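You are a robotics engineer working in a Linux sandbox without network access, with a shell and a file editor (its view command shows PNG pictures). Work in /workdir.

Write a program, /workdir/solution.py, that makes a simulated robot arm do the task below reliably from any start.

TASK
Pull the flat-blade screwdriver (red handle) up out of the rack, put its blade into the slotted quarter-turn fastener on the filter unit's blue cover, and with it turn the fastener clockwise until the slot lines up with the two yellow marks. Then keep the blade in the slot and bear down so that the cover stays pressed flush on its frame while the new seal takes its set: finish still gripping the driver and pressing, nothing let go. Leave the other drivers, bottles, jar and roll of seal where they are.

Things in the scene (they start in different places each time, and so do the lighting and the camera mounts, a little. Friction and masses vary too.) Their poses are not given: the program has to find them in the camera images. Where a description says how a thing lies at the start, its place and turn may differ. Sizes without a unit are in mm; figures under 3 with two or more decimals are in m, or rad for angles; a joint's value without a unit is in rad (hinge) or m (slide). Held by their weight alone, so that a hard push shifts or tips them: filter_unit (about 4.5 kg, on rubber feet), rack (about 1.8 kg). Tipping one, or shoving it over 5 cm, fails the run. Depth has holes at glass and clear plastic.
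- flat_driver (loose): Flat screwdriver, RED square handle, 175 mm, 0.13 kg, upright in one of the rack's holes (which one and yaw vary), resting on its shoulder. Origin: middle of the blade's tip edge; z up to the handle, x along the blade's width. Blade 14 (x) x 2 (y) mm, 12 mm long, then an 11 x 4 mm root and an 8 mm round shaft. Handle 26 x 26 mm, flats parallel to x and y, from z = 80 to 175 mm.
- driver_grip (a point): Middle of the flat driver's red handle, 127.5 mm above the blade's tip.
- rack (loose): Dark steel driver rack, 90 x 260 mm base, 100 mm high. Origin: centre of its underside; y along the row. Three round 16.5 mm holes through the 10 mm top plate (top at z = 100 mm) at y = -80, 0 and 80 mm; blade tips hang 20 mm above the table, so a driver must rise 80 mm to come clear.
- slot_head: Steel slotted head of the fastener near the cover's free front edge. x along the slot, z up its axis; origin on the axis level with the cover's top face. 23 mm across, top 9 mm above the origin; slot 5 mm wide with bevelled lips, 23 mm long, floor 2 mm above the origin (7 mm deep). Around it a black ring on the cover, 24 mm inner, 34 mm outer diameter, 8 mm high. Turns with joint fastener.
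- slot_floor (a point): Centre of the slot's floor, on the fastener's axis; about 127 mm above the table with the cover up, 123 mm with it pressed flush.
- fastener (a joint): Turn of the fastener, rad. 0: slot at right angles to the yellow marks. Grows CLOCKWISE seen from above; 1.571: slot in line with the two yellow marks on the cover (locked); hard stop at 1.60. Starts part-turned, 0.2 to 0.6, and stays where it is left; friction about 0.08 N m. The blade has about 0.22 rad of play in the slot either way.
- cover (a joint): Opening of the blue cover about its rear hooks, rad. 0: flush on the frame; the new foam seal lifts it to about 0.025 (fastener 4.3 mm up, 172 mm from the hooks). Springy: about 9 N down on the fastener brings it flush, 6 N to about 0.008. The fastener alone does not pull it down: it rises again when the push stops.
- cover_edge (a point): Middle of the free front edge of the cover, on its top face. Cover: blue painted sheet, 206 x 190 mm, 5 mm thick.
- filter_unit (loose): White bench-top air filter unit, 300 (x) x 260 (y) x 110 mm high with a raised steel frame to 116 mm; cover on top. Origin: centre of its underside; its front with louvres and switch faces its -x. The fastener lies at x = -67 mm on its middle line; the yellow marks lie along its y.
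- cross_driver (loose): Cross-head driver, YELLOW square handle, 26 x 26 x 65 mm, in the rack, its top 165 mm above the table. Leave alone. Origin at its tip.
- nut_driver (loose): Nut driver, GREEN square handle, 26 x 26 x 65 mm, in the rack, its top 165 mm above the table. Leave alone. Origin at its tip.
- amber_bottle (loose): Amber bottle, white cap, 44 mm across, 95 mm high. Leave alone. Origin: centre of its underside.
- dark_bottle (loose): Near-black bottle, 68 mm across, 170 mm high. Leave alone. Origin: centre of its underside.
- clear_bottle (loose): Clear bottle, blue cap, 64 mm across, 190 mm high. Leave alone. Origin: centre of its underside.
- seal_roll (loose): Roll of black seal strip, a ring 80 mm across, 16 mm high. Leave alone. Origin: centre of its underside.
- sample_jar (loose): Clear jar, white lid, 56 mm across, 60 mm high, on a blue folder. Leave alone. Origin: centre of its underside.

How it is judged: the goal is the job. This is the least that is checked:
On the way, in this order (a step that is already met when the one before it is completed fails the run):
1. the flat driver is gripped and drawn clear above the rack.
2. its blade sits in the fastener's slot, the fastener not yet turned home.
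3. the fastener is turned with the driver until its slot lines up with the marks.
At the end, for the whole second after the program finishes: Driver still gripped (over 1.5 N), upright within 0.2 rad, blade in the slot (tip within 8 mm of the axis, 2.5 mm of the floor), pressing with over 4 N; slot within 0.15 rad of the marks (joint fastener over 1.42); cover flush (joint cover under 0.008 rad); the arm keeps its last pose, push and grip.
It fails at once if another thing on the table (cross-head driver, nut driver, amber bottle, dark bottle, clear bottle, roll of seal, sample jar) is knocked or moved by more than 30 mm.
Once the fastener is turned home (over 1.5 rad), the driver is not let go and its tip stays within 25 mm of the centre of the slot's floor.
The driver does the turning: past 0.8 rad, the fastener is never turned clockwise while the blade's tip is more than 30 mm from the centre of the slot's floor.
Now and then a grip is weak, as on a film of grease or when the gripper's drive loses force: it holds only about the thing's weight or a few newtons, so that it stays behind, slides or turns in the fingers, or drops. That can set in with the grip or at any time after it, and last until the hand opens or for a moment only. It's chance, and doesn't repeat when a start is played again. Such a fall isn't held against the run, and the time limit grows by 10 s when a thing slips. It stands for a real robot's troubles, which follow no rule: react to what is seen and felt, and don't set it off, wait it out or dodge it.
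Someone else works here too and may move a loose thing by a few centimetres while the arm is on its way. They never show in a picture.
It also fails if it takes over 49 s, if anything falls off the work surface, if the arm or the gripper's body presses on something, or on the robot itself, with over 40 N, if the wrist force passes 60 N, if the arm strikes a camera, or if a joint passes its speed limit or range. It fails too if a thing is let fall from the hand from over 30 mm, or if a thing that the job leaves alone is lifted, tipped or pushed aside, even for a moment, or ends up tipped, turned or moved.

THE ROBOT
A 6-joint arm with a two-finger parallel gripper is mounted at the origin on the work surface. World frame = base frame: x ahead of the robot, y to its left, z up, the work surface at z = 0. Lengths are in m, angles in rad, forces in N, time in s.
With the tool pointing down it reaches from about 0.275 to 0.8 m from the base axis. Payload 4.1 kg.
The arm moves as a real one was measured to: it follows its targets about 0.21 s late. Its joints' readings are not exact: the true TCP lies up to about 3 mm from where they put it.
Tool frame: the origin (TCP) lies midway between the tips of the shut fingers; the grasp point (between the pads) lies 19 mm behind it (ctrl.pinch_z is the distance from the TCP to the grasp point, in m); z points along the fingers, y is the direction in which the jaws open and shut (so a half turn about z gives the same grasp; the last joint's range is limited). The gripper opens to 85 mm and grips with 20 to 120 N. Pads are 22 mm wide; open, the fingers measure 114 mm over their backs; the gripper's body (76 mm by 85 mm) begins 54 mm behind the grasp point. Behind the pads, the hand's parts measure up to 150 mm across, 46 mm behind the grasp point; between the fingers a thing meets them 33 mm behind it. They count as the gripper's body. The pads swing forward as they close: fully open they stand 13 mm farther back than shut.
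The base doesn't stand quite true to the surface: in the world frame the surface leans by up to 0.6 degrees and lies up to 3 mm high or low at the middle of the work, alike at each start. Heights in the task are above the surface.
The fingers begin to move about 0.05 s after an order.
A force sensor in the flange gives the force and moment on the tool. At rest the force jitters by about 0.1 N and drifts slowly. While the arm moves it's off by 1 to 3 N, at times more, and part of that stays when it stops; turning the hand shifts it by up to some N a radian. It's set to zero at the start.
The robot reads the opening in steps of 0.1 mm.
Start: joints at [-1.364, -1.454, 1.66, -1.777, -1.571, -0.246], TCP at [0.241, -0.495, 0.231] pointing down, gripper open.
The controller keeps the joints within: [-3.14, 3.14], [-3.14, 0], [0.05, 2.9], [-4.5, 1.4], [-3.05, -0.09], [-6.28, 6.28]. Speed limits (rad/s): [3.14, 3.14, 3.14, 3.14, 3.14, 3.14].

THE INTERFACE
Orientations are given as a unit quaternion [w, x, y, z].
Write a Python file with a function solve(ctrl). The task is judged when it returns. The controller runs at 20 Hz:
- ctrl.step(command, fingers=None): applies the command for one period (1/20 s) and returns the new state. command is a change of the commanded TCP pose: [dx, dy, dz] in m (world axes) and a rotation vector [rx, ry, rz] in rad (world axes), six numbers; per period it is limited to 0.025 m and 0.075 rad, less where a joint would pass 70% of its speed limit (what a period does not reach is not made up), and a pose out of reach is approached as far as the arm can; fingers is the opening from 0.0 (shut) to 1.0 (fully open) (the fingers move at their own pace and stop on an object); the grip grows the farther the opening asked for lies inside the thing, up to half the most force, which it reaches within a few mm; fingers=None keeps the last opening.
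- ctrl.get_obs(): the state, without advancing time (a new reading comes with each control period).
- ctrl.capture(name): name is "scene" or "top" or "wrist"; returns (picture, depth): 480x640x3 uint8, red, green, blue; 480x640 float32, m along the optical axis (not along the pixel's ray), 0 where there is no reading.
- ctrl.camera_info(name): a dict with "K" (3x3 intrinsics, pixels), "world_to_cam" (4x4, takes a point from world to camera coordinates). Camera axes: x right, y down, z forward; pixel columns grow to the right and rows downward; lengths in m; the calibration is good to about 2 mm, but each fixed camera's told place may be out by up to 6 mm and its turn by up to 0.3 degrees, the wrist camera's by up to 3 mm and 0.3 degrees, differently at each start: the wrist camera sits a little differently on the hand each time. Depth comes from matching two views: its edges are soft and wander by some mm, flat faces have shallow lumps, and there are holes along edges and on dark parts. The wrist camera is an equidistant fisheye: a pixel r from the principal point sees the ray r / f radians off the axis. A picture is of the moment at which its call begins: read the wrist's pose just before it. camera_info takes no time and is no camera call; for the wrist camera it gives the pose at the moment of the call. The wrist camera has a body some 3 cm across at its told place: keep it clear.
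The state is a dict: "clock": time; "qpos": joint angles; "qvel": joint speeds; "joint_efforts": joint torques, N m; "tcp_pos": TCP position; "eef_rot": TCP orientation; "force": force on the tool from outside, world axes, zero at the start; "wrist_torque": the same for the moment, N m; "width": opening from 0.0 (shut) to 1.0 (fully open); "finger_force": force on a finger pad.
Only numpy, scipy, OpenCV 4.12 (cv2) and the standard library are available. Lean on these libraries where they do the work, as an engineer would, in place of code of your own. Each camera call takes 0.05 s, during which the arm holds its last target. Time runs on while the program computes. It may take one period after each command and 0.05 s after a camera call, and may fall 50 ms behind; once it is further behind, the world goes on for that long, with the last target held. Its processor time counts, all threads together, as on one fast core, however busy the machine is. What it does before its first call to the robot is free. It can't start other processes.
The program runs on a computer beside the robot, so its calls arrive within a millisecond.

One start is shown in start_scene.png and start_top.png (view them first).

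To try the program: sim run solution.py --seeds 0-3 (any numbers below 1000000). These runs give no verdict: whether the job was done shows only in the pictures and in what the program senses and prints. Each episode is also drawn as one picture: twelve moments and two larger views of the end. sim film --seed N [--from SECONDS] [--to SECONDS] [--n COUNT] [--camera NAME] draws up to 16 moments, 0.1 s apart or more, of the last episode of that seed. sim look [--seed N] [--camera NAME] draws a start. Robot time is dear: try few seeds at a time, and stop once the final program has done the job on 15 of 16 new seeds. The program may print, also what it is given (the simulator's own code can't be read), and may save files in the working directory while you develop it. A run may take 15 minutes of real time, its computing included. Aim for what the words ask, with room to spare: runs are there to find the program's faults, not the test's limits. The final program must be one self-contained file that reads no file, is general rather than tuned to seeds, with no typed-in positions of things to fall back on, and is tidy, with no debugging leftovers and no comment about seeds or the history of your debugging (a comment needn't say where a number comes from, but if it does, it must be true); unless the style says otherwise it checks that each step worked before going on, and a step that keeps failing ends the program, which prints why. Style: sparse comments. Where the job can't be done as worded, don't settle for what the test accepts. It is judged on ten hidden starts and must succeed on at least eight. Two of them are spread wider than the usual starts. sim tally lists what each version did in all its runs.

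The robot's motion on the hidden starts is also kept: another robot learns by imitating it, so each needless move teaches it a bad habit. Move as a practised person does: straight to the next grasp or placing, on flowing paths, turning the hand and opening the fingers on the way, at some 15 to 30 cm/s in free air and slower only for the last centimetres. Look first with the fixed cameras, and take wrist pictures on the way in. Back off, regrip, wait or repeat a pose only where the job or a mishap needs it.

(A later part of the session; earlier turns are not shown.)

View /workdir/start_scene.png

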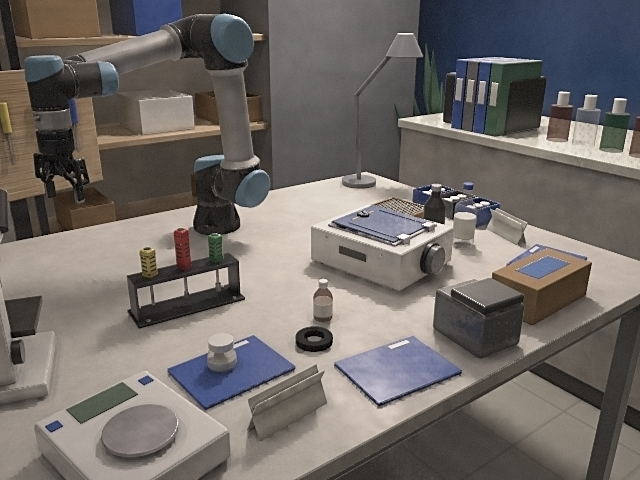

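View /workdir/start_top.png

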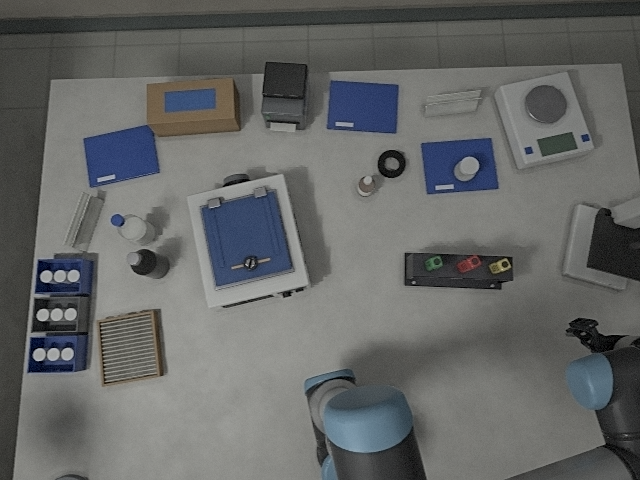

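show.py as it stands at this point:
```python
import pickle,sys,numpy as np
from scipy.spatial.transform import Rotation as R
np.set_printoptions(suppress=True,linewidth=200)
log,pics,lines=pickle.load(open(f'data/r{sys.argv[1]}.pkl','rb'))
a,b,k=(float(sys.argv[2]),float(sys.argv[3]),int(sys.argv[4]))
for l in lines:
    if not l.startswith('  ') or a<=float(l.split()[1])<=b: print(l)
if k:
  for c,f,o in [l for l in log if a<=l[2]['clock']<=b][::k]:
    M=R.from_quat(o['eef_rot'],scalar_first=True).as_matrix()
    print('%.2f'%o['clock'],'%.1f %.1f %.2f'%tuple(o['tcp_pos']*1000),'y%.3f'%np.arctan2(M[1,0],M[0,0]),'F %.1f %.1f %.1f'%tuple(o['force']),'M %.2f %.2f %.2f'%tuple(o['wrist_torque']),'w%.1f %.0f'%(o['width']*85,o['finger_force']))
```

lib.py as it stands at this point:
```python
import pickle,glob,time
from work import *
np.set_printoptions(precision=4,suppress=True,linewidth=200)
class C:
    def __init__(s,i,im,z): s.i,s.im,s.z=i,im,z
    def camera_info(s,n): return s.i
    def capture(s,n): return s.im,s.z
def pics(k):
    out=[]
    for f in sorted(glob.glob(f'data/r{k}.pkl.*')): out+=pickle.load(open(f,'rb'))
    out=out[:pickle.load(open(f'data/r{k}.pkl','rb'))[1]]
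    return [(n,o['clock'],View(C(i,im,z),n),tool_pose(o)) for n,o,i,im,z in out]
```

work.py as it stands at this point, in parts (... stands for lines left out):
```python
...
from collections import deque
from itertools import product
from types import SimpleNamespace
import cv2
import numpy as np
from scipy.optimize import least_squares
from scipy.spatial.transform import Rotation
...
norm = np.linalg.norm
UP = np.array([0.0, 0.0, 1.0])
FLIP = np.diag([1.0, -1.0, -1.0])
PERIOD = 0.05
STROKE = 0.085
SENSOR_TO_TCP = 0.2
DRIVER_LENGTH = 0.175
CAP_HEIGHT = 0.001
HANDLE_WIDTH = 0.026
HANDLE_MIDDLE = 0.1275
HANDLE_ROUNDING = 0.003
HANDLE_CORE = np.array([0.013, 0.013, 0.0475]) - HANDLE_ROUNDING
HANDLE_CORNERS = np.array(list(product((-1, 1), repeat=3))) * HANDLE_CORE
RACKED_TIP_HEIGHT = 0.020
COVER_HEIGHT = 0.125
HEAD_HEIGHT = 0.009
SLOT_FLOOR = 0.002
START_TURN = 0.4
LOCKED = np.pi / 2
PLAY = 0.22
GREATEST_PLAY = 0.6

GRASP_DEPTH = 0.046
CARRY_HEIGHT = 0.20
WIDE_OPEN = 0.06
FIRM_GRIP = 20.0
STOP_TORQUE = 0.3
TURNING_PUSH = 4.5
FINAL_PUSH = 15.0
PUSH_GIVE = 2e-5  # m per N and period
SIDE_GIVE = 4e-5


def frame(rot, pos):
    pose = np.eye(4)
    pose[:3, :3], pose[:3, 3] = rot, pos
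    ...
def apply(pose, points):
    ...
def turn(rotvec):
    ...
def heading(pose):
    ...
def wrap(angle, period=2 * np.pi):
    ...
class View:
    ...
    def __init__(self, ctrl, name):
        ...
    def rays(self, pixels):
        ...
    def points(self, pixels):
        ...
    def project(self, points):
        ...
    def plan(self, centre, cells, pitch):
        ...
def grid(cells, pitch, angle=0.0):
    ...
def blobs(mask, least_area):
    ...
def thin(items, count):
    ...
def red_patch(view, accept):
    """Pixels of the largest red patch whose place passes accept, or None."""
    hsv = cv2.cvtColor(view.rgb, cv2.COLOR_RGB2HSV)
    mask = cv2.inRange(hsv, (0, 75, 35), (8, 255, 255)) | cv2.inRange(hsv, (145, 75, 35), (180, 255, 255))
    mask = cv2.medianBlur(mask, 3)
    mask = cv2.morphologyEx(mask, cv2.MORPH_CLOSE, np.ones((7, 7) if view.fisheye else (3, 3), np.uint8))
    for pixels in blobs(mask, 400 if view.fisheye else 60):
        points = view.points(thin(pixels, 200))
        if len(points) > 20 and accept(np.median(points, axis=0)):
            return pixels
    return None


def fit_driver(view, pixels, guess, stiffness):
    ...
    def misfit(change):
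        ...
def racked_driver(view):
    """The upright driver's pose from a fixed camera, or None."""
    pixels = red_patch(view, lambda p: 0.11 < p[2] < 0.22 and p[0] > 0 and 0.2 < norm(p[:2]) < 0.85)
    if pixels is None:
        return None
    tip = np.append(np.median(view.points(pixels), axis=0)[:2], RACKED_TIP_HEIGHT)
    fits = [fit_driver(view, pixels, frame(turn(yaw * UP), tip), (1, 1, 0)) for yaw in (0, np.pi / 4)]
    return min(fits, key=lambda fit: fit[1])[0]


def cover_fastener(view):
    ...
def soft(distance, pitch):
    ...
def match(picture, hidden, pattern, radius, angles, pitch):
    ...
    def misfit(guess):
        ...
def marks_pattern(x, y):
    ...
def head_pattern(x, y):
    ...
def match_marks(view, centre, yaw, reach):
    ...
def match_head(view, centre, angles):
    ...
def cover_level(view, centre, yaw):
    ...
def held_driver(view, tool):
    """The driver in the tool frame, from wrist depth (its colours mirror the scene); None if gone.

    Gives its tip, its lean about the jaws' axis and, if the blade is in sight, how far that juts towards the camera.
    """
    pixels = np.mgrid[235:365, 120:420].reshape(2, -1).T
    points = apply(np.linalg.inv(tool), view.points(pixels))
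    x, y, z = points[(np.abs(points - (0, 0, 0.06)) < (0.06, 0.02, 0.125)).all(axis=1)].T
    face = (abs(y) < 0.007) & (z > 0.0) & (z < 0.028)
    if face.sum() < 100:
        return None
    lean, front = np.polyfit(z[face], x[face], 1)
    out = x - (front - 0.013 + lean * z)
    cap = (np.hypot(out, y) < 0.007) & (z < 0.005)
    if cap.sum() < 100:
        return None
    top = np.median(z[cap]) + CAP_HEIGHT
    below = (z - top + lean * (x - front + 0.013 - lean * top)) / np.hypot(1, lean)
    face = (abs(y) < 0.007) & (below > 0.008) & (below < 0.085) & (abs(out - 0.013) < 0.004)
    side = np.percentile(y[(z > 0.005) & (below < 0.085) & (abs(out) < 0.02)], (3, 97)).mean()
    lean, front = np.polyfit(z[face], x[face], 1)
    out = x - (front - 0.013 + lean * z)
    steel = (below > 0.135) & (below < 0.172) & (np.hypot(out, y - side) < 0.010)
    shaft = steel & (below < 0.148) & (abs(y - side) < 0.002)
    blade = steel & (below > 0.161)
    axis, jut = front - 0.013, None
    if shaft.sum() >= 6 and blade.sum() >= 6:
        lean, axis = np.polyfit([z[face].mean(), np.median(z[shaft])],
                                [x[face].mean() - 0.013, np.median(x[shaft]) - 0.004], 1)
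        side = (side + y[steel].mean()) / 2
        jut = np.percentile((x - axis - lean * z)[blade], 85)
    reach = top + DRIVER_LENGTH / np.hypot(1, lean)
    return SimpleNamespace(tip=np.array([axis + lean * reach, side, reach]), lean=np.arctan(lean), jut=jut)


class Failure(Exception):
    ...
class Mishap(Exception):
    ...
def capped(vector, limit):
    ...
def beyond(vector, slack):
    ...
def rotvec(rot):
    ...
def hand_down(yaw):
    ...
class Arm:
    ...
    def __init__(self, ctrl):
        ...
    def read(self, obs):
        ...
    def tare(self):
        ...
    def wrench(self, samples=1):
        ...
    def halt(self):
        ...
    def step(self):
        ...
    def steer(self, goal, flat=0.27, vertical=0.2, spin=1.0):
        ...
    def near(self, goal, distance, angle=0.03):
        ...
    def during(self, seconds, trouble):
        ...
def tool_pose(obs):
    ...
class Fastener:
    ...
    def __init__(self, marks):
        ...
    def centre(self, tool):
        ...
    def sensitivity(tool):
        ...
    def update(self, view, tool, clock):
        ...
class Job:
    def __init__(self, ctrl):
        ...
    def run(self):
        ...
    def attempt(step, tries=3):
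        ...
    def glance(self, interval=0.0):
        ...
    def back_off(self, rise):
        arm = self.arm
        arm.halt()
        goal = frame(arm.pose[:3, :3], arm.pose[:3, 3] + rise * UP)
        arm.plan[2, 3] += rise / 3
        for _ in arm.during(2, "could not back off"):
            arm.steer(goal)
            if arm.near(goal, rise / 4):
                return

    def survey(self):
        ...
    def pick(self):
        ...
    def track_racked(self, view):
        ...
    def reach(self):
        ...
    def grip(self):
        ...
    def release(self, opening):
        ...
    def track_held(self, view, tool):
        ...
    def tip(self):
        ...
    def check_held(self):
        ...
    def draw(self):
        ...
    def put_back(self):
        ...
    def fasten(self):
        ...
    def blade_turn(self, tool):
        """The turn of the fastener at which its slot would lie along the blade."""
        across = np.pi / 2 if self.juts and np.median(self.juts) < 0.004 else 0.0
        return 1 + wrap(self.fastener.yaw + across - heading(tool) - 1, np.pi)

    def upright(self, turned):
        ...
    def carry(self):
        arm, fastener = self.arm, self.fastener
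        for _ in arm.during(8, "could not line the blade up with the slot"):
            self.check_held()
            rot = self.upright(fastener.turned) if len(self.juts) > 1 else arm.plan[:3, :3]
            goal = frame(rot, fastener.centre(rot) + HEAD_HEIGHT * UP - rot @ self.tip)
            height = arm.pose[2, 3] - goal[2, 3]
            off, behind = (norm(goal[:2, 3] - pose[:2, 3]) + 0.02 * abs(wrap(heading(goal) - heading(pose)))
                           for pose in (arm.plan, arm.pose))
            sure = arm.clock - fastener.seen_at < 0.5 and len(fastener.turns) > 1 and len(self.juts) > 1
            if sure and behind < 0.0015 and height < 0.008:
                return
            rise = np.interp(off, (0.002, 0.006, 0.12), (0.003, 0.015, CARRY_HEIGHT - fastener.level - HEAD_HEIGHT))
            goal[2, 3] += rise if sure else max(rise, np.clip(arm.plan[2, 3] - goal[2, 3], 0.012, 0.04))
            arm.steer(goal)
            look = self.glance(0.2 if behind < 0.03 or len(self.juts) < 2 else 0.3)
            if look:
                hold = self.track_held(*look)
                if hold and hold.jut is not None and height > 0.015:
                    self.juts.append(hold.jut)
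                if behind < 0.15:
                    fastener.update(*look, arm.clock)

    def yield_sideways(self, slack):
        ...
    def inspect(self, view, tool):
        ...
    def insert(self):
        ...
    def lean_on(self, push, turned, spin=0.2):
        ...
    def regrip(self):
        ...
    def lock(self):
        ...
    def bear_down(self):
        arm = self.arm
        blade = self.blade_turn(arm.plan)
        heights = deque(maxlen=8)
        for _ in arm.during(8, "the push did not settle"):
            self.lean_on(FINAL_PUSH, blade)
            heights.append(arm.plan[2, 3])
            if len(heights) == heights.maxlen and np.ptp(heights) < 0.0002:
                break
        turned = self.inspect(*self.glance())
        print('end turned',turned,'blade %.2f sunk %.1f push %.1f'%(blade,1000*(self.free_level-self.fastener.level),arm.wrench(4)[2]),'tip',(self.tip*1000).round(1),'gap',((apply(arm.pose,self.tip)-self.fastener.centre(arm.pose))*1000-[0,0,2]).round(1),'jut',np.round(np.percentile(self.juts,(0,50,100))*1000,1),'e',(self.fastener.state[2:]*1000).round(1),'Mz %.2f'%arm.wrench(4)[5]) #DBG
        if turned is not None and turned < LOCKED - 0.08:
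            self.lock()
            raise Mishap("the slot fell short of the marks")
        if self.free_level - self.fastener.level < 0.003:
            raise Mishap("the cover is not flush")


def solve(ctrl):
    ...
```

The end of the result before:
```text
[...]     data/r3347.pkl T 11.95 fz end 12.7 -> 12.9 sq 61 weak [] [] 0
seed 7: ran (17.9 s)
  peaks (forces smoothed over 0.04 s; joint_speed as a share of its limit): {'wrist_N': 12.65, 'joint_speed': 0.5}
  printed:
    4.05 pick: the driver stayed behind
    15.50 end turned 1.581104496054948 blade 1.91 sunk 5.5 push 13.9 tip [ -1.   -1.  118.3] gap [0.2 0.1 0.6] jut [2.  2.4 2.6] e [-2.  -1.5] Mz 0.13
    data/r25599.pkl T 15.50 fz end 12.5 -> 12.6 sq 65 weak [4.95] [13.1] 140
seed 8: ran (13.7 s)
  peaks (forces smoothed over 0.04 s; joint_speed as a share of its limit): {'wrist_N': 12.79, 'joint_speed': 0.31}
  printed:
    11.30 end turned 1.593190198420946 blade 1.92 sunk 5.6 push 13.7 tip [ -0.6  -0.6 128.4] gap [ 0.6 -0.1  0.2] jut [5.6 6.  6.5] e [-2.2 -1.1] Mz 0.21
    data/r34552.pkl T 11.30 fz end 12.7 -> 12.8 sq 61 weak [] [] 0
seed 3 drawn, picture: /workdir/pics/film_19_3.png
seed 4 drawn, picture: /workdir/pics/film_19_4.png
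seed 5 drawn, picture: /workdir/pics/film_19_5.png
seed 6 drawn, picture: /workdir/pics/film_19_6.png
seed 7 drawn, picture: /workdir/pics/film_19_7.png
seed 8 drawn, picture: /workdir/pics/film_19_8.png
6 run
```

```bash
cd /workdir; python3 show.py 25599 2 16 3 | grep -v '^  [FR]'; python3 show.py 24588 0 13 0
```

View /workdir/pics/film_19_7.png

```text
  H 3.05 -0.5 -1.0 130.6 lean -0.005 jut None sq 59
  H 3.30 None sq 59
  H 3.50 -0.5 -1.2 128.8 lean -0.005 jut None sq 59
  H 3.70 None sq 59
pick: the driver stayed behind
  H 4.70 -0.4 -0.7 129.3 lean -0.002 jut None sq 59
  H 4.95 0.4 -0.9 130.2 lean 0.005 jut None sq 25
  H 5.20 -0.1 -0.4 128.8 lean -0.000 jut -3.6 sq 22
  H 5.45 -0.5 -1.7 128.6 lean -0.004 jut 3.0 sq 22
  H 5.65 -0.6 -1.2 128.5 lean -0.005 jut 2.2 sq 22
  H 5.85 -1.0 -1.0 128.5 lean -0.008 jut 2.1 sq 22
  H 6.05 -0.7 -1.0 128.5 lean -0.005 jut 2.5 sq 22
  H 6.35 -0.8 -1.2 128.5 lean -0.005 jut 2.4 sq 22
  H 6.65 -0.8 -1.1 128.5 lean -0.007 jut 2.1 sq 22
  H 6.95 -0.7 -1.0 128.5 lean -0.005 jut 2.6 sq 22
  H 7.20 -1.1 -1.1 128.5 lean -0.009 jut 2.5 sq 22
  H 7.40 -0.4 -1.0 128.5 lean -0.003 jut 2.0 sq 22
  H 7.60 -0.7 -0.8 128.4 lean -0.005 jut 2.6 sq 22
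  H 7.80 -1.2 -1.1 128.5 lean -0.009 jut 2.6 sq 22
  H 8.00 -1.1 -1.4 128.5 lean -0.008 jut 2.2 sq 22
  H 8.20 -0.8 -1.1 128.5 lean -0.006 jut 2.3 sq 22
  H 9.00 -0.9 -1.0 127.3 lean -0.006 jut 8.1 sq 22
  G 9.00 [ 0.1 -0.  -0.3] blade 0.563 0.5721575542399613
  H 9.25 -1.1 -1.3 126.6 lean -0.008 jut 8.3 sq 22
  G 9.25 [ 0.2 -0.  -1. ] blade 0.593 0.5521047692077294
  H 9.50 -0.6 -1.1 126.6 lean -0.004 jut 7.4 sq 22
  G 9.50 [-0.   0.1 -1.1] blade 0.748 0.5413590637939203
  H 9.75 -1.2 -1.1 126.5 lean -0.008 jut 8.0 sq 22
  G 9.75 [-0.1  0.4 -0.5] blade 0.965 0.6360757894947957
  H 10.00 -1.5 -0.8 126.8 lean -0.011 jut 8.4 sq 22
  G 10.00 [0.1 0.4 0.3] blade 1.189 0.8622166070491453
  H 10.25 -1.9 -0.9 126.5 lean -0.014 jut 8.7 sq 22
  G 10.25 [0.1 0.3 0.7] blade 1.414 1.0757584925613015
  H 10.50 -1.1 -1.1 126.5 lean -0.008 jut 7.7 sq 22
  G 10.50 [0.1 0.2 0.8] blade 1.639 1.2959999767834791
  H 10.75 -1.0 -0.9 126.5 lean -0.007 jut 7.2 sq 22
  G 10.75 [0.2 0.2 0.9] blade 1.831 1.4949022917372776
  H 11.00 -0.9 -1.1 126.5 lean -0.006 jut 7.6 sq 22
  G 11.00 [0.2 0.1 0.9] blade 1.904 1.568321392973595
  H 15.45 -1.0 -1.0 118.3 lean -0.005 jut 7.9 sq 65
  G 15.45 [0.2 0.1 0.6] blade 1.914 1.581104496054948
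end turned 1.581104496054948 blade 1.91 sunk 5.5 push 13.9 tip [ -1.   -1.  118.3] gap [0.2 0.1 0.6] jut [2.  2.4 2.6] e [-2.  -1.5] Mz 0.13
2.00 460.5 -178.8 208.04 y-1.634 F 1.8 -1.1 0.4 M 0.02 -0.06 -0.01 w60.0 0
2.20 466.0 -170.7 183.98 y-1.644 F -0.1 -1.8 -0.2 M -0.02 -0.03 -0.02 w60.0 0
2.40 466.5 -169.1 160.86 y-1.644 F 0.3 -1.0 0.3 M -0.04 -0.02 -0.00 w60.0 0
2.60 466.4 -168.8 150.27 y-1.630 F -0.0 -1.5 -0.1 M -0.03 -0.01 -0.02 w60.0 0
2.80 466.4 -168.8 148.53 y-1.636 F 0.5 -1.0 0.4 M -0.02 -0.03 0.00 w54.1 0
2.95 466.5 -168.8 148.34 y-1.641 F 0.7 -1.0 0.6 M -0.02 -0.04 -0.00 w31.9 0
3.15 466.6 -168.8 148.40 y-1.643 F 0.8 -1.2 1.2 M 0.00 -0.09 -0.01 w25.3 59
3.30 465.8 -168.7 153.91 y-1.643 F 0.4 -1.7 -1.9 M -0.02 -0.02 -0.01 w25.3 59
3.50 466.0 -169.0 163.25 y-1.643 F 0.3 -1.5 -0.7 M -0.04 -0.02 -0.01 w25.3 59
3.70 465.7 -168.6 152.86 y-1.643 F 0.0 -1.9 -2.2 M -0.04 -0.01 -0.02 w25.3 59
3.90 465.7 -168.6 151.26 y-1.643 F 0.1 -1.4 0.3 M -0.02 -0.01 -0.01 w38.5 0
4.05 465.7 -168.7 152.40 y-1.643 F 0.4 -1.3 -0.1 M -0.02 -0.01 -0.01 w59.4 0
4.25 466.2 -168.7 151.43 y-1.639 F 0.1 -1.9 -0.2 M -0.04 -0.01 -0.01 w60.0 0
4.45 466.7 -168.6 148.85 y-1.630 F 0.8 -1.0 -0.3 M -0.03 -0.03 0.00 w54.1 0
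4.60 466.6 -168.7 148.46 y-1.628 F 0.5 -1.1 0.2 M -0.02 -0.03 0.00 w31.9 0
4.80 466.7 -168.8 148.51 y-1.627 F 0.4 -0.8 2.0 M 0.01 -0.08 -0.00 w25.3 59
4.95 466.0 -168.6 153.92 y-1.627 F 0.3 -1.5 -2.2 M -0.03 -0.01 -0.01 w25.6 25
5.15 465.9 -168.7 175.62 y-1.627 F 0.7 -2.2 -2.7 M -0.03 -0.01 -0.01 w25.6 22
5.35 466.1 -168.8 205.89 y-1.627 F 0.0 -2.3 -3.2 M -0.02 0.01 -0.02 w25.6 22
5.55 466.2 -168.9 238.60 y-1.627 F -0.3 -1.4 -0.8 M -0.04 -0.02 -0.02 w25.6 22
5.75 466.5 -167.3 271.73 y-1.627 F -0.2 -1.5 -0.3 M -0.07 -0.02 -0.01 w25.6 22
5.95 469.5 -150.4 304.66 y-1.627 F -0.8 -2.0 -1.1 M -0.02 -0.01 -0.01 w25.6 22
6.15 476.1 -111.6 323.26 y-1.627 F 0.4 -0.3 -1.0 M 0.12 -0.02 -0.02 w25.6 22
6.30 482.3 -74.4 327.23 y-1.658 F -0.9 -2.1 -1.0 M -0.04 -0.01 -0.01 w25.6 22
6.50 490.8 -22.3 328.27 y-1.771 F -0.3 -2.7 -0.8 M -0.21 0.02 0.00 w25.6 22
6.65 497.7 19.1 328.29 y-1.903 F 1.0 -1.9 -0.2 M -0.02 -0.02 -0.00 w25.6 22
6.85 505.9 69.5 321.71 y-2.052 F 0.3 -3.9 -0.6 M -0.05 -0.01 -0.01 w25.6 22
7.05 512.3 112.6 307.70 y-2.117 F -0.9 -1.6 -1.4 M 0.10 -0.03 -0.01 w25.6 22
7.20 515.4 133.4 303.73 y-2.128 F -0.3 -2.5 -1.1 M 0.04 -0.02 -0.01 w25.6 22
7.40 519.2 148.2 302.61 y-2.140 F -0.4 -2.2 -1.8 M 0.01 0.02 -0.01 w25.6 22
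7.60 524.0 153.1 302.34 y-2.165 F 0.1 -2.3 -1.1 M -0.03 -0.04 -0.01 w25.6 22
7.80 524.8 153.7 299.84 y-2.235 F 0.1 -2.5 -0.0 M -0.05 -0.00 0.00 w25.6 22
8.00 524.9 153.6 283.75 y-2.288 F -0.7 -3.5 -0.9 M -0.06 -0.00 -0.00 w25.6 22
8.20 524.5 153.5 269.82 y-2.300 F -0.5 -3.3 -2.3 M -0.07 0.00 0.00 w25.6 22
8.40 524.5 153.2 265.98 y-2.305 F -0.5 -3.1 -1.4 M -0.06 0.00 -0.00 w25.6 22
8.55 524.4 153.1 263.02 y-2.311 F -0.1 -3.3 -0.7 M -0.08 -0.01 0.00 w25.6 22
8.70 524.4 153.1 260.01 y-2.312 F -0.3 -3.2 -1.5 M -0.07 -0.01 -0.01 w25.6 22
8.85 524.4 153.0 257.03 y-2.313 F -0.3 -2.7 -0.7 M -0.03 0.07 0.00 w25.6 22
9.00 524.5 153.1 254.31 y-2.313 F -0.7 -2.0 2.3 M 0.11 0.17 -0.01 w25.6 22
9.20 524.5 153.1 253.95 y-2.326 F -0.4 -2.8 1.3 M -0.03 0.05 -0.00 w25.6 22
9.40 524.4 153.1 254.18 y-2.418 F -0.6 -3.2 1.0 M -0.14 -0.03 0.00 w25.6 22
9.60 524.2 153.2 254.14 y-2.584 F -0.9 -2.5 1.9 M -0.11 -0.06 0.03 w25.6 22
9.75 524.3 153.1 254.07 y-2.714 F -0.8 -3.8 1.2 M -0.18 -0.03 0.09 w25.6 22
9.95 524.3 152.9 254.00 y-2.889 F -1.2 -4.4 1.9 M -0.13 -0.02 0.11 w25.6 22
10.15 524.3 152.6 253.92 y-3.070 F -2.2 -4.3 0.7 M -0.04 -0.01 0.11 w25.6 22
10.35 524.3 152.3 253.83 y3.028 F -2.8 -3.6 0.7 M -0.04 0.00 0.11 w25.6 22
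10.50 524.2 152.1 253.75 y2.896 F -2.6 -4.2 2.0 M -0.02 0.02 0.11 w25.6 22
10.70 524.2 151.9 253.68 y2.735 F -3.9 -3.7 1.7 M -0.04 0.03 0.13 w25.6 22
10.90 524.1 151.8 253.64 y2.646 F -3.1 -3.2 2.3 M 0.01 0.01 0.12 w25.6 22
11.10 524.0 151.7 253.60 y2.625 F -3.2 -2.9 1.8 M 0.07 -0.02 0.12 w25.6 22
11.25 524.1 151.7 253.39 y2.622 F -3.4 -3.1 2.1 M 0.07 -0.01 0.12 w25.6 22
11.40 524.1 151.7 252.84 y2.621 F -2.7 -3.7 2.0 M 0.06 -0.04 0.13 w25.6 22
11.55 524.1 151.7 252.20 y2.621 F -2.8 -4.2 2.2 M 0.05 -0.03 0.13 w25.6 22
11.70 524.1 151.7 251.53 y2.621 F -2.7 -3.9 2.4 M 0.04 -0.02 0.13 w25.6 22
11.85 524.1 151.7 250.87 y2.621 F -3.0 -3.9 2.0 M 0.06 -0.01 0.13 w25.6 22
12.00 524.1 151.7 250.20 y2.621 F -3.1 -3.5 1.9 M 0.05 -0.01 0.13 w25.6 22
12.15 524.1 151.7 249.53 y2.621 F -2.9 -3.8 1.9 M 0.06 -0.02 0.13 w25.6 22
12.30 524.1 151.7 248.86 y2.621 F -2.8 -3.7 2.2 M 0.05 -0.02 0.13 w25.6 22
12.45 524.1 151.7 248.17 y2.621 F -3.6 -3.7 2.5 M 0.05 -0.01 0.12 w25.6 22
12.60 524.1 151.7 247.50 y2.621 F -3.2 -3.3 2.1 M 0.07 -0.01 0.12 w25.6 22
12.75 524.1 151.7 246.85 y2.621 F -3.1 -2.8 2.5 M 0.07 -0.01 0.12 w25.6 22
12.90 524.1 151.7 246.18 y2.621 F -3.0 -2.8 2.5 M 0.06 -0.01 0.11 w25.6 22
13.05 524.1 151.7 245.52 y2.621 F -3.5 -2.9 2.6 M 0.07 -0.00 0.12 w25.6 22
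13.20 524.1 151.7 244.91 y2.621 F -3.6 -3.5 3.7 M 0.02 0.11 0.12 w25.2 64
13.35 524.1 151.7 244.35 y2.621 F -4.0 -3.6 4.8 M -0.00 0.25 0.12 w25.2 64
13.50 524.1 151.7 243.85 y2.621 F -4.1 -3.5 6.0 M -0.04 0.36 0.12 w25.2 65
13.65 524.1 151.7 243.40 y2.621 F -4.6 -4.0 6.8 M -0.06 0.46 0.12 w25.2 65
13.80 524.1 151.7 243.01 y2.621 F -4.7 -3.7 7.5 M -0.07 0.54 0.12 w25.2 65
13.95 524.1 151.7 242.69 y2.621 F -5.1 -4.1 8.1 M -0.08 0.58 0.12 w25.2 65
14.10 524.0 151.7 242.40 y2.621 F -4.6 -3.9 8.7 M -0.06 0.58 0.12 w25.2 65
14.25 524.0 151.7 242.16 y2.621 F -4.9 -4.1 9.7 M -0.06 0.59 0.13 w25.2 65
14.40 523.9 151.7 241.95 y2.621 F -4.8 -4.2 10.4 M -0.06 0.55 0.12 w25.2 65
14.55 523.9 151.7 241.78 y2.621 F -4.8 -4.1 10.7 M -0.04 0.51 0.12 w25.2 65
14.70 523.8 151.7 241.63 y2.621 F -4.8 -4.1 10.8 M -0.02 0.46 0.12 w25.2 65
14.85 523.8 151.7 241.51 y2.621 F -4.7 -4.2 11.3 M -0.02 0.43 0.12 w25.2 65
15.00 523.7 151.7 241.41 y2.621 F -4.5 -4.2 11.5 M -0.02 0.41 0.13 w25.2 65
15.15 523.7 151.7 241.31 y2.621 F -4.4 -3.9 11.6 M 0.00 0.39 0.12 w25.2 65
15.30 523.7 151.7 241.22 y2.621 F -4.5 -4.3 12.3 M -0.00 0.38 0.13 w25.2 65
15.45 523.7 151.7 241.16 y2.621 F -4.4 -4.0 12.3 M -0.00 0.39 0.12 w25.2 65
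15.65 523.7 151.7 241.09 y2.621 F -4.5 -4.2 12.7 M 0.00 0.38 0.13 w25.2 65
15.80 523.7 151.7 241.09 y2.621 F -4.7 -4.2 12.4 M -0.00 0.39 0.13 w25.2 65
15.95 523.7 151.7 241.08 y2.621 F -4.5 -4.2 12.8 M 0.00 0.38 0.12 w25.2 65
  R 1.05 [ 484.5 -331.5   19.6] 1.100 e 0.71 [ 389. -396.  241.]
  R 1.25 [ 484.2 -330.7   19.9] 1.095 e 0.81 [ 428. -370.  238.]
  R 1.45 [ 484.2 -330.1   19.9] 1.090 e 0.77 [ 459. -349.  227.]
  R 1.65 [ 483.9 -329.4   19.8] 1.082 e 0.80 [ 478. -336.  209.]
  R 1.85 [ 484.  -329.4   19.8] 1.102 e 0.86 [ 483. -331.  184.]
  R 2.05 [ 483.9 -329.4   19.6] 1.086 e 0.72 [ 484. -330.  161.]
  R 2.25 [ 484.  -329.1   19.7] 1.096 e 0.87 [ 484. -329.  151.]
  H 2.70 -0.4 0.2 128.5 lean -0.003 jut None sq 59
  H 2.95 -0.6 0.3 128.5 lean -0.005 jut None sq 59
  H 3.20 -0.2 0.2 128.5 lean -0.002 jut None sq 59
  H 3.45 -0.2 -0.7 128.4 lean -0.002 jut 8.0 sq 59
  H 3.65 -0.2 0.0 128.4 lean -0.002 jut 4.7 sq 59
  H 3.85 -1.1 0.0 128.4 lean -0.009 jut 5.6 sq 59
  H 4.05 -0.3 0.1 128.4 lean -0.002 jut 4.6 sq 59
  H 4.35 -0.6 0.0 128.4 lean -0.004 jut 5.6 sq 59
  H 4.65 -0.6 -0.0 128.4 lean -0.005 jut 4.7 sq 59
  H 4.95 -0.1 0.1 128.4 lean -0.001 jut 4.2 sq 59
  H 5.25 -0.5 -0.2 128.4 lean -0.004 jut 5.4 sq 59
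  F 5.25 [493.1 115.6 127.7] [1.7 3.9] [ 0. -0.] yaw 0.037 sc 0.99 turn 0.367 sc 0.91 [ 0.6 -0.4  0. ]
  H 5.55 -1.2 -0.1 128.4 lean -0.009 jut 5.6 sq 59
  F 5.55 [492.3 115.8 127.8] [-0.8  0.2] [-0.  -0.3] yaw 0.037 sc 0.98 turn 0.379 sc 0.92 [ 0.5 -0.2  0. ]
  H 5.75 -0.5 0.3 128.4 lean -0.004 jut 5.3 sq 59
  F 5.75 [491.9 116.1 127.8] [-0.7  0.4] [ 0.  -0.5] yaw 0.037 sc 0.98 turn 0.393 sc 0.93 [0.5 0.1 0. ]
  H 5.95 -1.0 0.1 128.4 lean -0.008 jut 6.1 sq 59
  F 5.95 [491.7 116.  127.6] [-0.4  0. ] [ 0.  -0.5] yaw 0.037 sc 0.98 turn 0.381 sc 0.90 [0.5 0.1 0. ]
  H 6.15 -0.2 -0.1 128.5 lean -0.002 jut 5.8 sq 59
  F 6.15 [479.  137.7 127.8] [-12.9  21.7] [ 0.  -0.5] yaw 0.037 sc 0.98 turn 0.400 sc 0.00 [0. 0. 0.]
  H 6.35 -0.8 0.2 128.4 lean -0.006 jut 5.9 sq 59
  F 6.35 [479.  138.  127.8] [-0.   0.3] [ 0.  -0.4] yaw 0.034 sc 0.99 turn 0.400 sc 0.00 [0. 0. 0.]
  H 6.55 -0.4 0.2 128.4 lean -0.003 jut 6.0 sq 59
  F 6.55 [479.2 137.7 127.8] [ 0.2 -0.2] [ 0.  -0.5] yaw 0.036 sc 0.98 turn 0.359 sc 0.94 [0.8 0.3 0. ]
  H 6.75 -0.3 -0.0 128.4 lean -0.002 jut 5.8 sq 59
  F 6.75 [479.  137.5 127.7] [-0.1 -0.2] [ 0.  -0.5] yaw 0.037 sc 0.98 turn 0.375 sc 0.92 [0.6 0.3 0. ]
  H 7.65 -0.6 0.2 128.4 lean -0.005 jut 6.6 sq 59
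  F 7.65 [478.5 137.4 125.7] [-0.5 -0.2] [-0.  -0.5] yaw 0.037 sc 0.98 turn 0.379 sc 0.76 [1.5 0.3 0. ]
  G 7.65 [0.3 0.  0.1] blade 0.375 0.37874591484577647
  H 7.90 -0.5 0.4 128.4 lean -0.004 jut 6.3 sq 59
  F 7.90 [478.5 137.7 125.7] [-0.2  0.3] [-0.1 -0.4] yaw 0.037 sc 0.98 turn 0.375 sc 0.76 [ 1.4 -0.4  0. ]
  G 7.90 [ 0.5 -0.2 -0. ] blade 0.405 0.37463179845243294
  H 8.15 -0.7 0.2 128.4 lean -0.006 jut 7.0 sq 59
  F 8.15 [478.8 137.9 125.8] [0.1 0.2] [-0.7 -0.4] yaw 0.036 sc 0.98 turn 0.379 sc 0.74 [ 1.7 -0.3  0. ]
  G 8.15 [ 0.2 -0.2  0.1] blade 0.558 0.37865188808241595
  H 8.40 -0.3 0.4 128.4 lean -0.003 jut 6.1 sq 59
  F 8.40 [478.8 138.3 125.8] [-0.1  0.4] [-1.2  0.3] yaw 0.048 sc 0.99 turn 0.441 sc 0.73 [ 2.2 -1.2  0. ]
  G 8.40 [ 0.3 -0.5  0.1] blade 0.787 0.44139891867040887
  H 8.65 -0.3 0.5 128.4 lean -0.003 jut 6.7 sq 59
  F 8.65 [479.2 138.7 125.7] [0.3 0.2] [-1.7  0.2] yaw 0.045 sc 0.99 turn 0.647 sc 0.74 [ 1.9 -1.6  0. ]
  G 8.65 [ 0.1 -0.6  0.2] blade 1.008 0.6474319015522496
  H 8.90 -0.7 0.1 128.4 lean -0.006 jut 6.9 sq 59
  F 8.90 [479.3 138.5 125.6] [-0.2 -0.4] [-1.3  0. ] yaw 0.053 sc 0.98 turn 0.878 sc 0.71 [ 2.5 -1.1  0. ]
  G 8.90 [ 0.2 -0.2  0.2] blade 1.241 0.8782492288443935
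  H 9.15 -0.2 0.5 128.4 lean -0.002 jut 6.4 sq 59
  F 9.15 [480.3 138.3 125.5] [ 0.6 -0.3] [-1.7 -0.4] yaw 0.038 sc 0.98 turn 1.100 sc 0.73 [ 1.1 -1.   0. ]
  G 9.15 [-0.2 -0.3  0.2] blade 1.451 1.1000112338613135
  H 9.40 -0.3 0.4 128.4 lean -0.004 jut 6.6 sq 59
  F 9.40 [480.1 138.1 125.5] [-0.3 -0.3] [-1.4 -0.5] yaw 0.049 sc 0.98 turn 1.330 sc 0.77 [ 1.7 -1.   0. ]
  G 9.40 [ 0.1 -0.3  0.1] blade 1.687 1.3299849308821858
  H 9.65 0.3 0.3 128.4 lean 0.002 jut 6.0 sq 59
  F 9.65 [480.5 137.9 125.6] [ 0.  -0.1] [-1.5 -0.6] yaw 0.047 sc 0.98 turn 1.520 sc 0.78 [ 1.1 -1.2  0. ]
  G 9.65 [ 0.1 -0.5 -0. ] blade 1.867 1.5204535458400064
  H 9.90 -0.1 0.7 128.4 lean -0.001 jut 6.5 sq 59
  F 9.90 [480.6 137.9 125.6] [ 0. -0.] [-1.5 -0.6] yaw 0.047 sc 0.98 turn 1.578 sc 0.79 [ 0.9 -1.3  0. ]
  G 9.90 [ 0.1 -0.7  0. ] blade 1.925 1.5781573719462902
  H 12.35 -0.5 0.1 128.4 lean -0.004 jut 6.6 sq 61
  F 12.35 [481.  137.9 121.8] [0.4 0. ] [-1.5 -0.5] yaw 0.017 sc 0.98 turn 1.562 sc 0.81 [-0.6 -1.   0. ]
  G 12.35 [-0.5 -0.6 -0.1] blade 1.903 1.5618391190656895
end turned 1.5618391190656895 blade 1.93 sunk 5.9 push 13.8 tip [ -0.3   0.4 128.4] gap [-0.5 -0.6 -0.1] jut [4.2 5.4 6.1] e [-1.5 -0.5] Mz 0.09
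```

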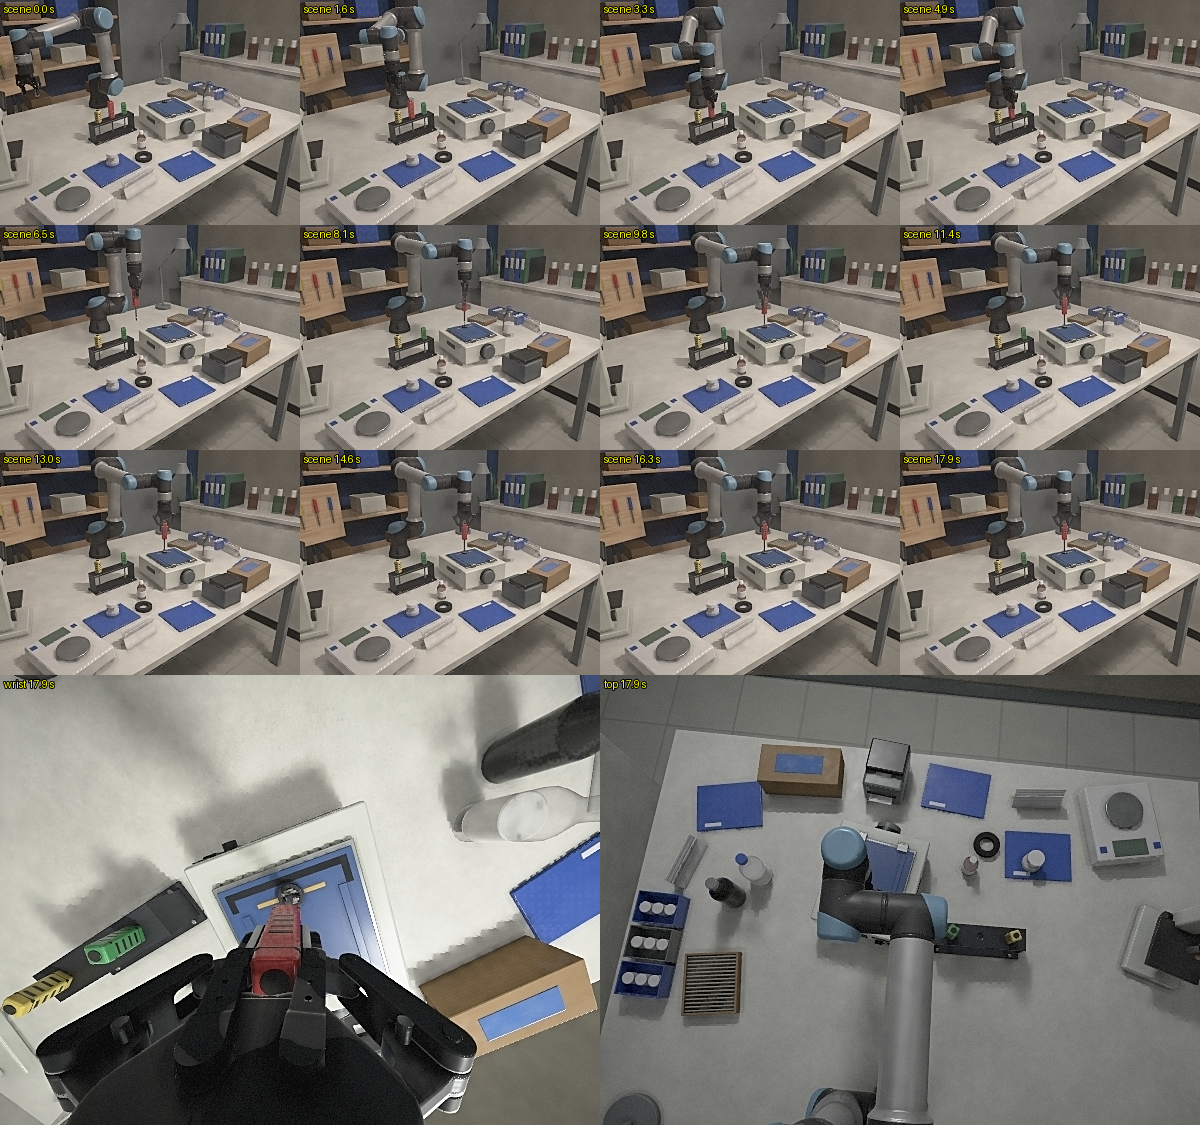

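```bash
cd /workdir; python3 show.py 25599 6 9 0 | grep ' F '; cat > t5.py <<'E'
from lib import *
P=[p for p in pics(25599) if p[0]=='wrist']
sel=[p for p in P if abs(p[1]-3.05)<.06 or abs(p[1]-3.3)<.06 or abs(p[1]-4.95)<.06or abs(p[1]-7.4)<.06 or p[1]>16]
r=[]
for n,t,v,T in sel:
    z=v.depth[150:430,220:380];c=cv2.applyColorMap(np.clip((z-.08)/.25*255,0,255).astype(np.uint8),cv2.COLORMAP_TURBO); c[z==0]=0
    r.append(np.vstack([v.rgb[150:430,220:380,::-1],c]))
cv2.imwrite('a.png',cv2.resize(np.hstack(r),None,fx=2,fy=2,interpolation=0))
for k in (24588,37450,43173,3347,25599,34552):
    out=[]
    for n,t,v,T in pics(k):
        if n!='wrist' or T[2,3]<.275: continue
        h=held_driver(v,T)
        px=np.mgrid[235:365,120:420].reshape(2,-1).T;p=apply(np.linalg.inv(T),v.points(px))-h.tip
        b=p[(p[:,2]>-.022)&(p[:,2]<-.003)&(np.hypot(p[:,0],p[:,1])<.01)]*1000
        out.append((h.jut*1000,np.percentile(b[:,0],80),np.percentile(abs(b[:,1]),80),np.mean(np.cos(2*np.arctan2(b[:,1],np.maximum(b[:,0],0)))),len(b)))
    print(k,np.min(out,0),np.max(out,0))
E
python3 t5.py 2>/dev/null
```

View /workdir/a.png

```text
  F 7.20 [526.5 154.2 125.7] [7.3 3.3] [-0.1 -0. ] yaw 6.097 sc 0.99 turn 0.800 sc 0.00 [0. 0. 0.]
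  F 7.40 [526.1 153.6 125.6] [-0.5 -0.6] [-0.1 -0.2] yaw 6.099 sc 0.99 turn 0.558 sc 0.94 [-0.3 -1.2  0. ]
  F 7.60 [526.1 153.5 125.8] [-0.2 -0.2] [-0.1 -0.4] yaw 6.100 sc 0.98 turn 0.533 sc 0.90 [-0.1 -0.5  0. ]
  F 7.80 [525.9 153.4 125.7] [-0.2 -0.2] [ 0.1 -0.8] yaw 6.104 sc 0.98 turn 0.552 sc 0.88 [-0.  -0.3  0. ]
  F 8.00 [525.8 153.  125.7] [-0.1 -0.4] [-0.2 -1.3] yaw 6.104 sc 0.98 turn 0.564 sc 0.93 [-0.2 -0.7  0. ]
  F 8.20 [525.9 152.8 125.7] [ 0.  -0.3] [-0.4 -1.5] yaw 6.105 sc 0.98 turn 0.563 sc 0.81 [ 0.  -0.8  0. ]
  F 9.00 [525.7 153.2 124.1] [-0.1  0.3] [-0.2 -1.4] yaw 6.104 sc 0.98 turn 0.572 sc 0.77 [ 0.  -1.6  0. ]
24588 [ 4.2305  4.4952  2.5526  0.1222 39.    ] [ 6.1277  5.7349  3.3942  0.4503 88.    ]
37450 [ 2.0307  2.5598  4.7311 -0.4434 69.    ] [ 2.928   3.3128  5.1629 -0.2899 99.    ]
43173 [ 2.1713  2.853   4.2097 -0.3832 70.    ] [ 2.8114  3.4933  5.301  -0.1548 95.    ]
3347 [ 1.5721  2.3276  4.2364 -0.5167 55.    ] [ 2.3206  3.3621  5.4424 -0.1916 88.    ]
25599 [ 2.0312  2.6115  4.5253 -0.4189 73.    ] [ 2.5903  3.2333  5.0641 -0.2472 85.    ]
34552 [ 5.5886  5.2995  2.238   0.2806 36.    ] [ 6.5225  6.1862  3.146   0.4957 63.    ]
```

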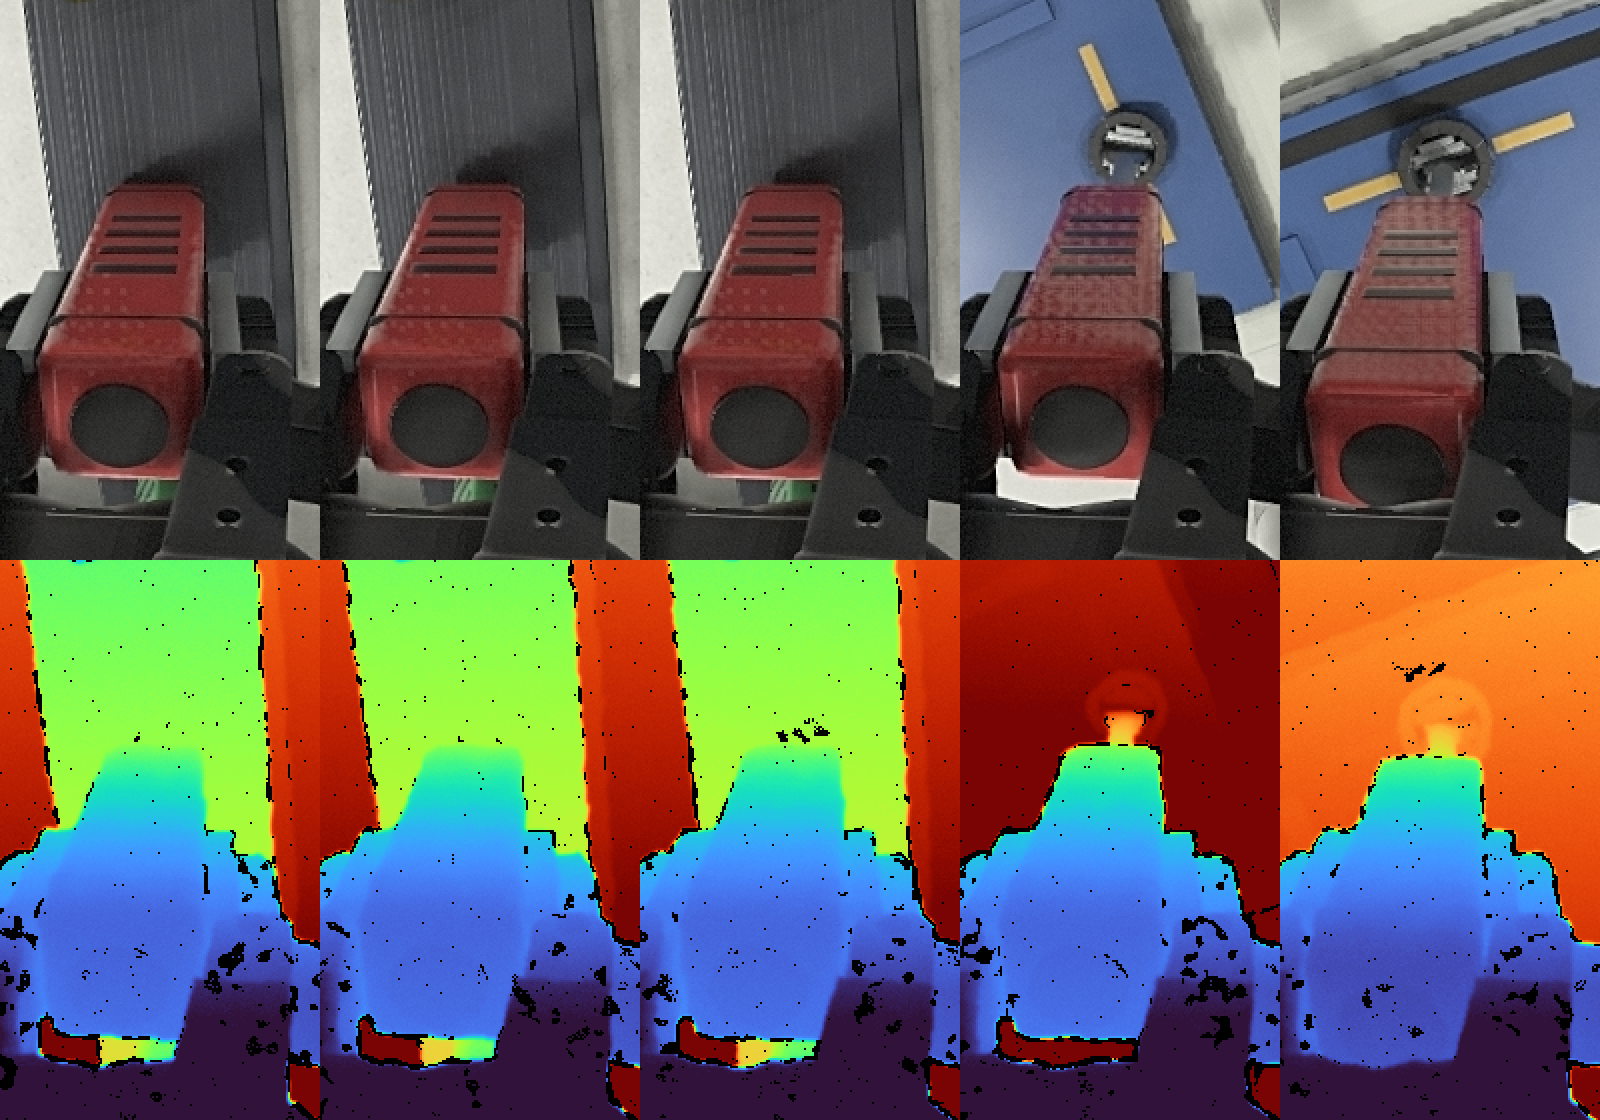

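```bash
cd /workdir; cat > ed.py <<'E'
s=open('work.py').read()
def rep(a,b,n=1):
    global s
    assert s.count(a)==n,(a,s.count(a))
    s=s.replace(a,b)
def save():
    open('work.py','w').write(s);open('dev.py','w').write(s+open('wrap.txt').read())
E
python3 - <<'E'
exec(open('ed.py').read())
rep('''        return None
    lean, front = np.polyfit(z[face], x[face], 1)
''','''        return None
    face &= abs(x - np.median(x[face])) < 0.008
    lean, front = np.polyfit(z[face], x[face], 1)
''')
rep("blade = steel & (below > 0.161)","blade = steel & (below > 0.153)")
rep("jut = np.percentile((x - axis - lean * z)[blade], 85)","jut = np.percentile((x - axis - lean * z)[blade], 80) - np.percentile(abs(y - side)[blade], 80)")
rep("np.median(self.juts) < 0.004","np.median(self.juts) < 0")
rep("FIRM_GRIP = 20.0","FIRM_GRIP = 42.0")
rep("FINAL_PUSH = 15.0","FINAL_PUSH = 13.5")
rep("PUSH_GIVE = 2e-5","PUSH_GIVE = 3.5e-5")
rep("heights = deque(maxlen=8)","heights = deque(maxlen=6)")
rep('''            if sure and behind < 0.0015 and height < 0.008:
                return
''','''            if sure and len(fastener.turns) > 1 and behind < 0.0015 and height < 0.008:
                return
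''')
rep("0.5 and len(fastener.turns) > 1 and len(self.juts) > 1","0.5 and len(fastener.turns) > 0 and len(self.juts) > 1")
rep('''            arm.steer(goal)
            look = self.glance(0.2 if behind < 0.03''','''            if sure or (behind > 0.01 and blind < 12):
                blind = 0
            else:
                blind += 1
            if blind >= 12 and fastener.turned < LOCKED - 0.2:
                # The handle may be hiding the fastener: bring the camera over it.
                goal[:3, 3] += 0.01 * UP - 0.05 * rot[:, 0]
            arm.steer(goal)
            look = self.glance(0.2 if behind < 0.06''')
rep('''        for _ in arm.during(8, "could not line''','''        blind = 0
        for _ in arm.during(8, "could not line''')
rep("goal[2, 3], 0.012, 0.04))","goal[2, 3], 0.012, 0.03))")
rep('''        stiff''' if 0 else "if len(heights) == heights.maxlen and np.ptp(heights) < 0.0002:","if len(heights) == heights.maxlen and np.ptp(heights) < 0.00015:")
save()
E
rm data/r*; sim run dev.py --seeds 9-18 | grep -v drawn
```

```text
seed 9: ran (14.0 s)
  peaks (forces smoothed over 0.04 s; joint_speed as a share of its limit): {'wrist_N': 11.97, 'joint_speed': 0.41}
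  printed:
    11.60 end turned 1.5816189169376802 blade 1.91 sunk 5.3 push 13.0 tip [ -0.8   0.6 134.3] gap [ 0.2 -0.4 -0.4] jut [-3.  -2.5 -2.3] e [-0.4  0.3] Mz -0.01
    data/r67692.pkl T 11.60 fz end 11.7 -> 11.7 sq 66 weak [6.45] [6.5] 2
seed 10: ran (13.71 s, 0.06 s of it while the program computed)
  peaks (forces smoothed over 0.04 s; joint_speed as a share of its limit): {'wrist_N': 11.7, 'joint_speed': 0.52}
  printed:
    11.31 end turned 1.573648909869327 blade 1.91 sunk 5.2 push 12.8 tip [-1.000e-01 -1.600e+00  1.284e+02] gap [ 0.9  0.2 -0.2] jut [-3.1 -2.3 -1.9] e [-3.  -2.9] Mz 0.11
    data/r55595.pkl T 11.31 fz end 11.8 -> 12.1 sq 60 weak [] [] 0
seed 11: ran (12.75 s)
  peaks (forces smoothed over 0.04 s; joint_speed as a share of its limit): {'wrist_N': 11.53, 'joint_speed': 0.53}
  printed:
    10.35 end turned 1.6009449458520661 blade 1.92 sunk 5.3 push 13.1 tip [ -0.8   0.8 128.4] gap [ 1.1 -0.  -0.1] jut [-2.6 -2.  -1.8] e [-3.3  0.4] Mz 0.06
    data/r89303.pkl T 10.35 fz end 12.6 -> 12.5 sq 61 weak [] [] 0
seed 12: ran (14.1 s)
  peaks (forces smoothed over 0.04 s; joint_speed as a share of its limit): {'wrist_N': 11.76, 'joint_speed': 0.43}
  printed:
    11.70 end turned 1.572894356348442 blade 1.90 sunk 5.4 push 13.1 tip [-2.000e-01  1.000e-01  1.285e+02] gap [ 0.3 -0.2 -0.7] jut [-3.5 -2.7 -2.4] e [-0.2 -1.4] Mz 0.05
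    data/r14135.pkl T 11.70 fz end 12.2 -> 12.3 sq 61 weak [] [] 0
seed 13: ran (15.3 s)
  peaks (forces smoothed over 0.04 s; joint_speed as a share of its limit): {'wrist_N': 12.16, 'joint_speed': 0.53}; upsets: ['filter_unit was moved 32 mm at 7.2 s']
  printed:
    7.90 fasten: the blade is not in the slot
    12.90 end turned 1.5747230089856057 blade 1.91 sunk 5.5 push 12.9 tip [  0.5   1.  128.4] gap [ 0.4  0.5 -0.7] jut [-2.6 -2.3 -1.9] e [-0.3  0.8] Mz 0.21
    data/r96477.pkl T 12.90 fz end 12.4 -> 12.8 sq 61 weak [] [] 0
seed 14: ran (13.2 s)
  peaks (forces smoothed over 0.04 s; joint_speed as a share of its limit): {'wrist_N': 11.76, 'joint_speed': 0.51}
  printed:
    10.80 end turned 1.5862045799841988 blade 1.90 sunk 5.3 push 13.0 tip [ -0.3   0.3 128.4] gap [ 0.8  0.3 -0.7] jut [-3.  -2.  -1.4] e [-1.9 -0.5] Mz 0.07
    data/r71330.pkl T 10.80 fz end 11.5 -> 11.6 sq 61 weak [] [] 0
seed 15: ran (2.55 s)
  peaks (forces smoothed over 0.04 s; joint_speed as a share of its limit): {'wrist_N': 0.02, 'joint_speed': 0.0}
  printed:
    0.05 survey: no red handle in sight
    0.10 survey: no red handle in sight
    0.15 survey: no red handle in sight
    0.15 Stopped, job not done. survey: no red handle in sight
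    data/r90612.pkl T 0.15 fz end -0.1 -> -0.1 sq 0 weak [] [] 0
seed 16: ran (15.7 s)
  peaks (forces smoothed over 0.04 s; joint_speed as a share of its limit): {'wrist_N': 11.94, 'joint_speed': 0.54}; upsets: ['filter_unit was moved 20 mm at 7.2 s']
  printed:
    7.85 fasten: the blade is not in the slot
    13.30 end turned 1.5966019035742933 blade 1.91 sunk 5.3 push 13.1 tip [ -0.6  -0.4 128.4] gap [ 0.3 -0.1  0.1] jut [-2.7 -2.4 -2. ] e [-2.9 -0.9] Mz 0.23
    data/r40761.pkl T 13.30 fz end 12.2 -> 12.4 sq 60 weak [] [] 0
seed 17: ran (13.7 s, 0.05 s of it while the program computed)
  peaks (forces smoothed over 0.04 s; joint_speed as a share of its limit): {'wrist_N': 12.15, 'joint_speed': 0.53}
  printed:
    11.25 end turned 1.5815157247266463 blade 1.90 sunk 5.5 push 12.9 tip [-7.000e-01 -1.000e-01  1.283e+02] gap [ 0.8 -0.6 -0.3] jut [-2.5 -1.7 -0.8] e [ 0.7 -1.3] Mz -0.05
    data/r72339.pkl T 11.25 fz end 12.3 -> 12.5 sq 60 weak [] [] 0
seed 18: ran (12.8 s)
  peaks (forces smoothed over 0.04 s; joint_speed as a share of its limit): {'wrist_N': 10.95, 'joint_speed': 0.51}
  printed:
    10.40 end turned 1.5958837076599224 blade 1.92 sunk 5.2 push 12.9 tip [ -0.6   0.5 128.5] gap [ 1.3  0.1 -0.7] jut [-2.8 -2.2 -1.2] e [-2.3 -1.3] Mz 0.24
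    data/r51769.pkl T 10.40 fz end 11.3 -> 11.5 sq 60 weak [] [] 0
10 run
```

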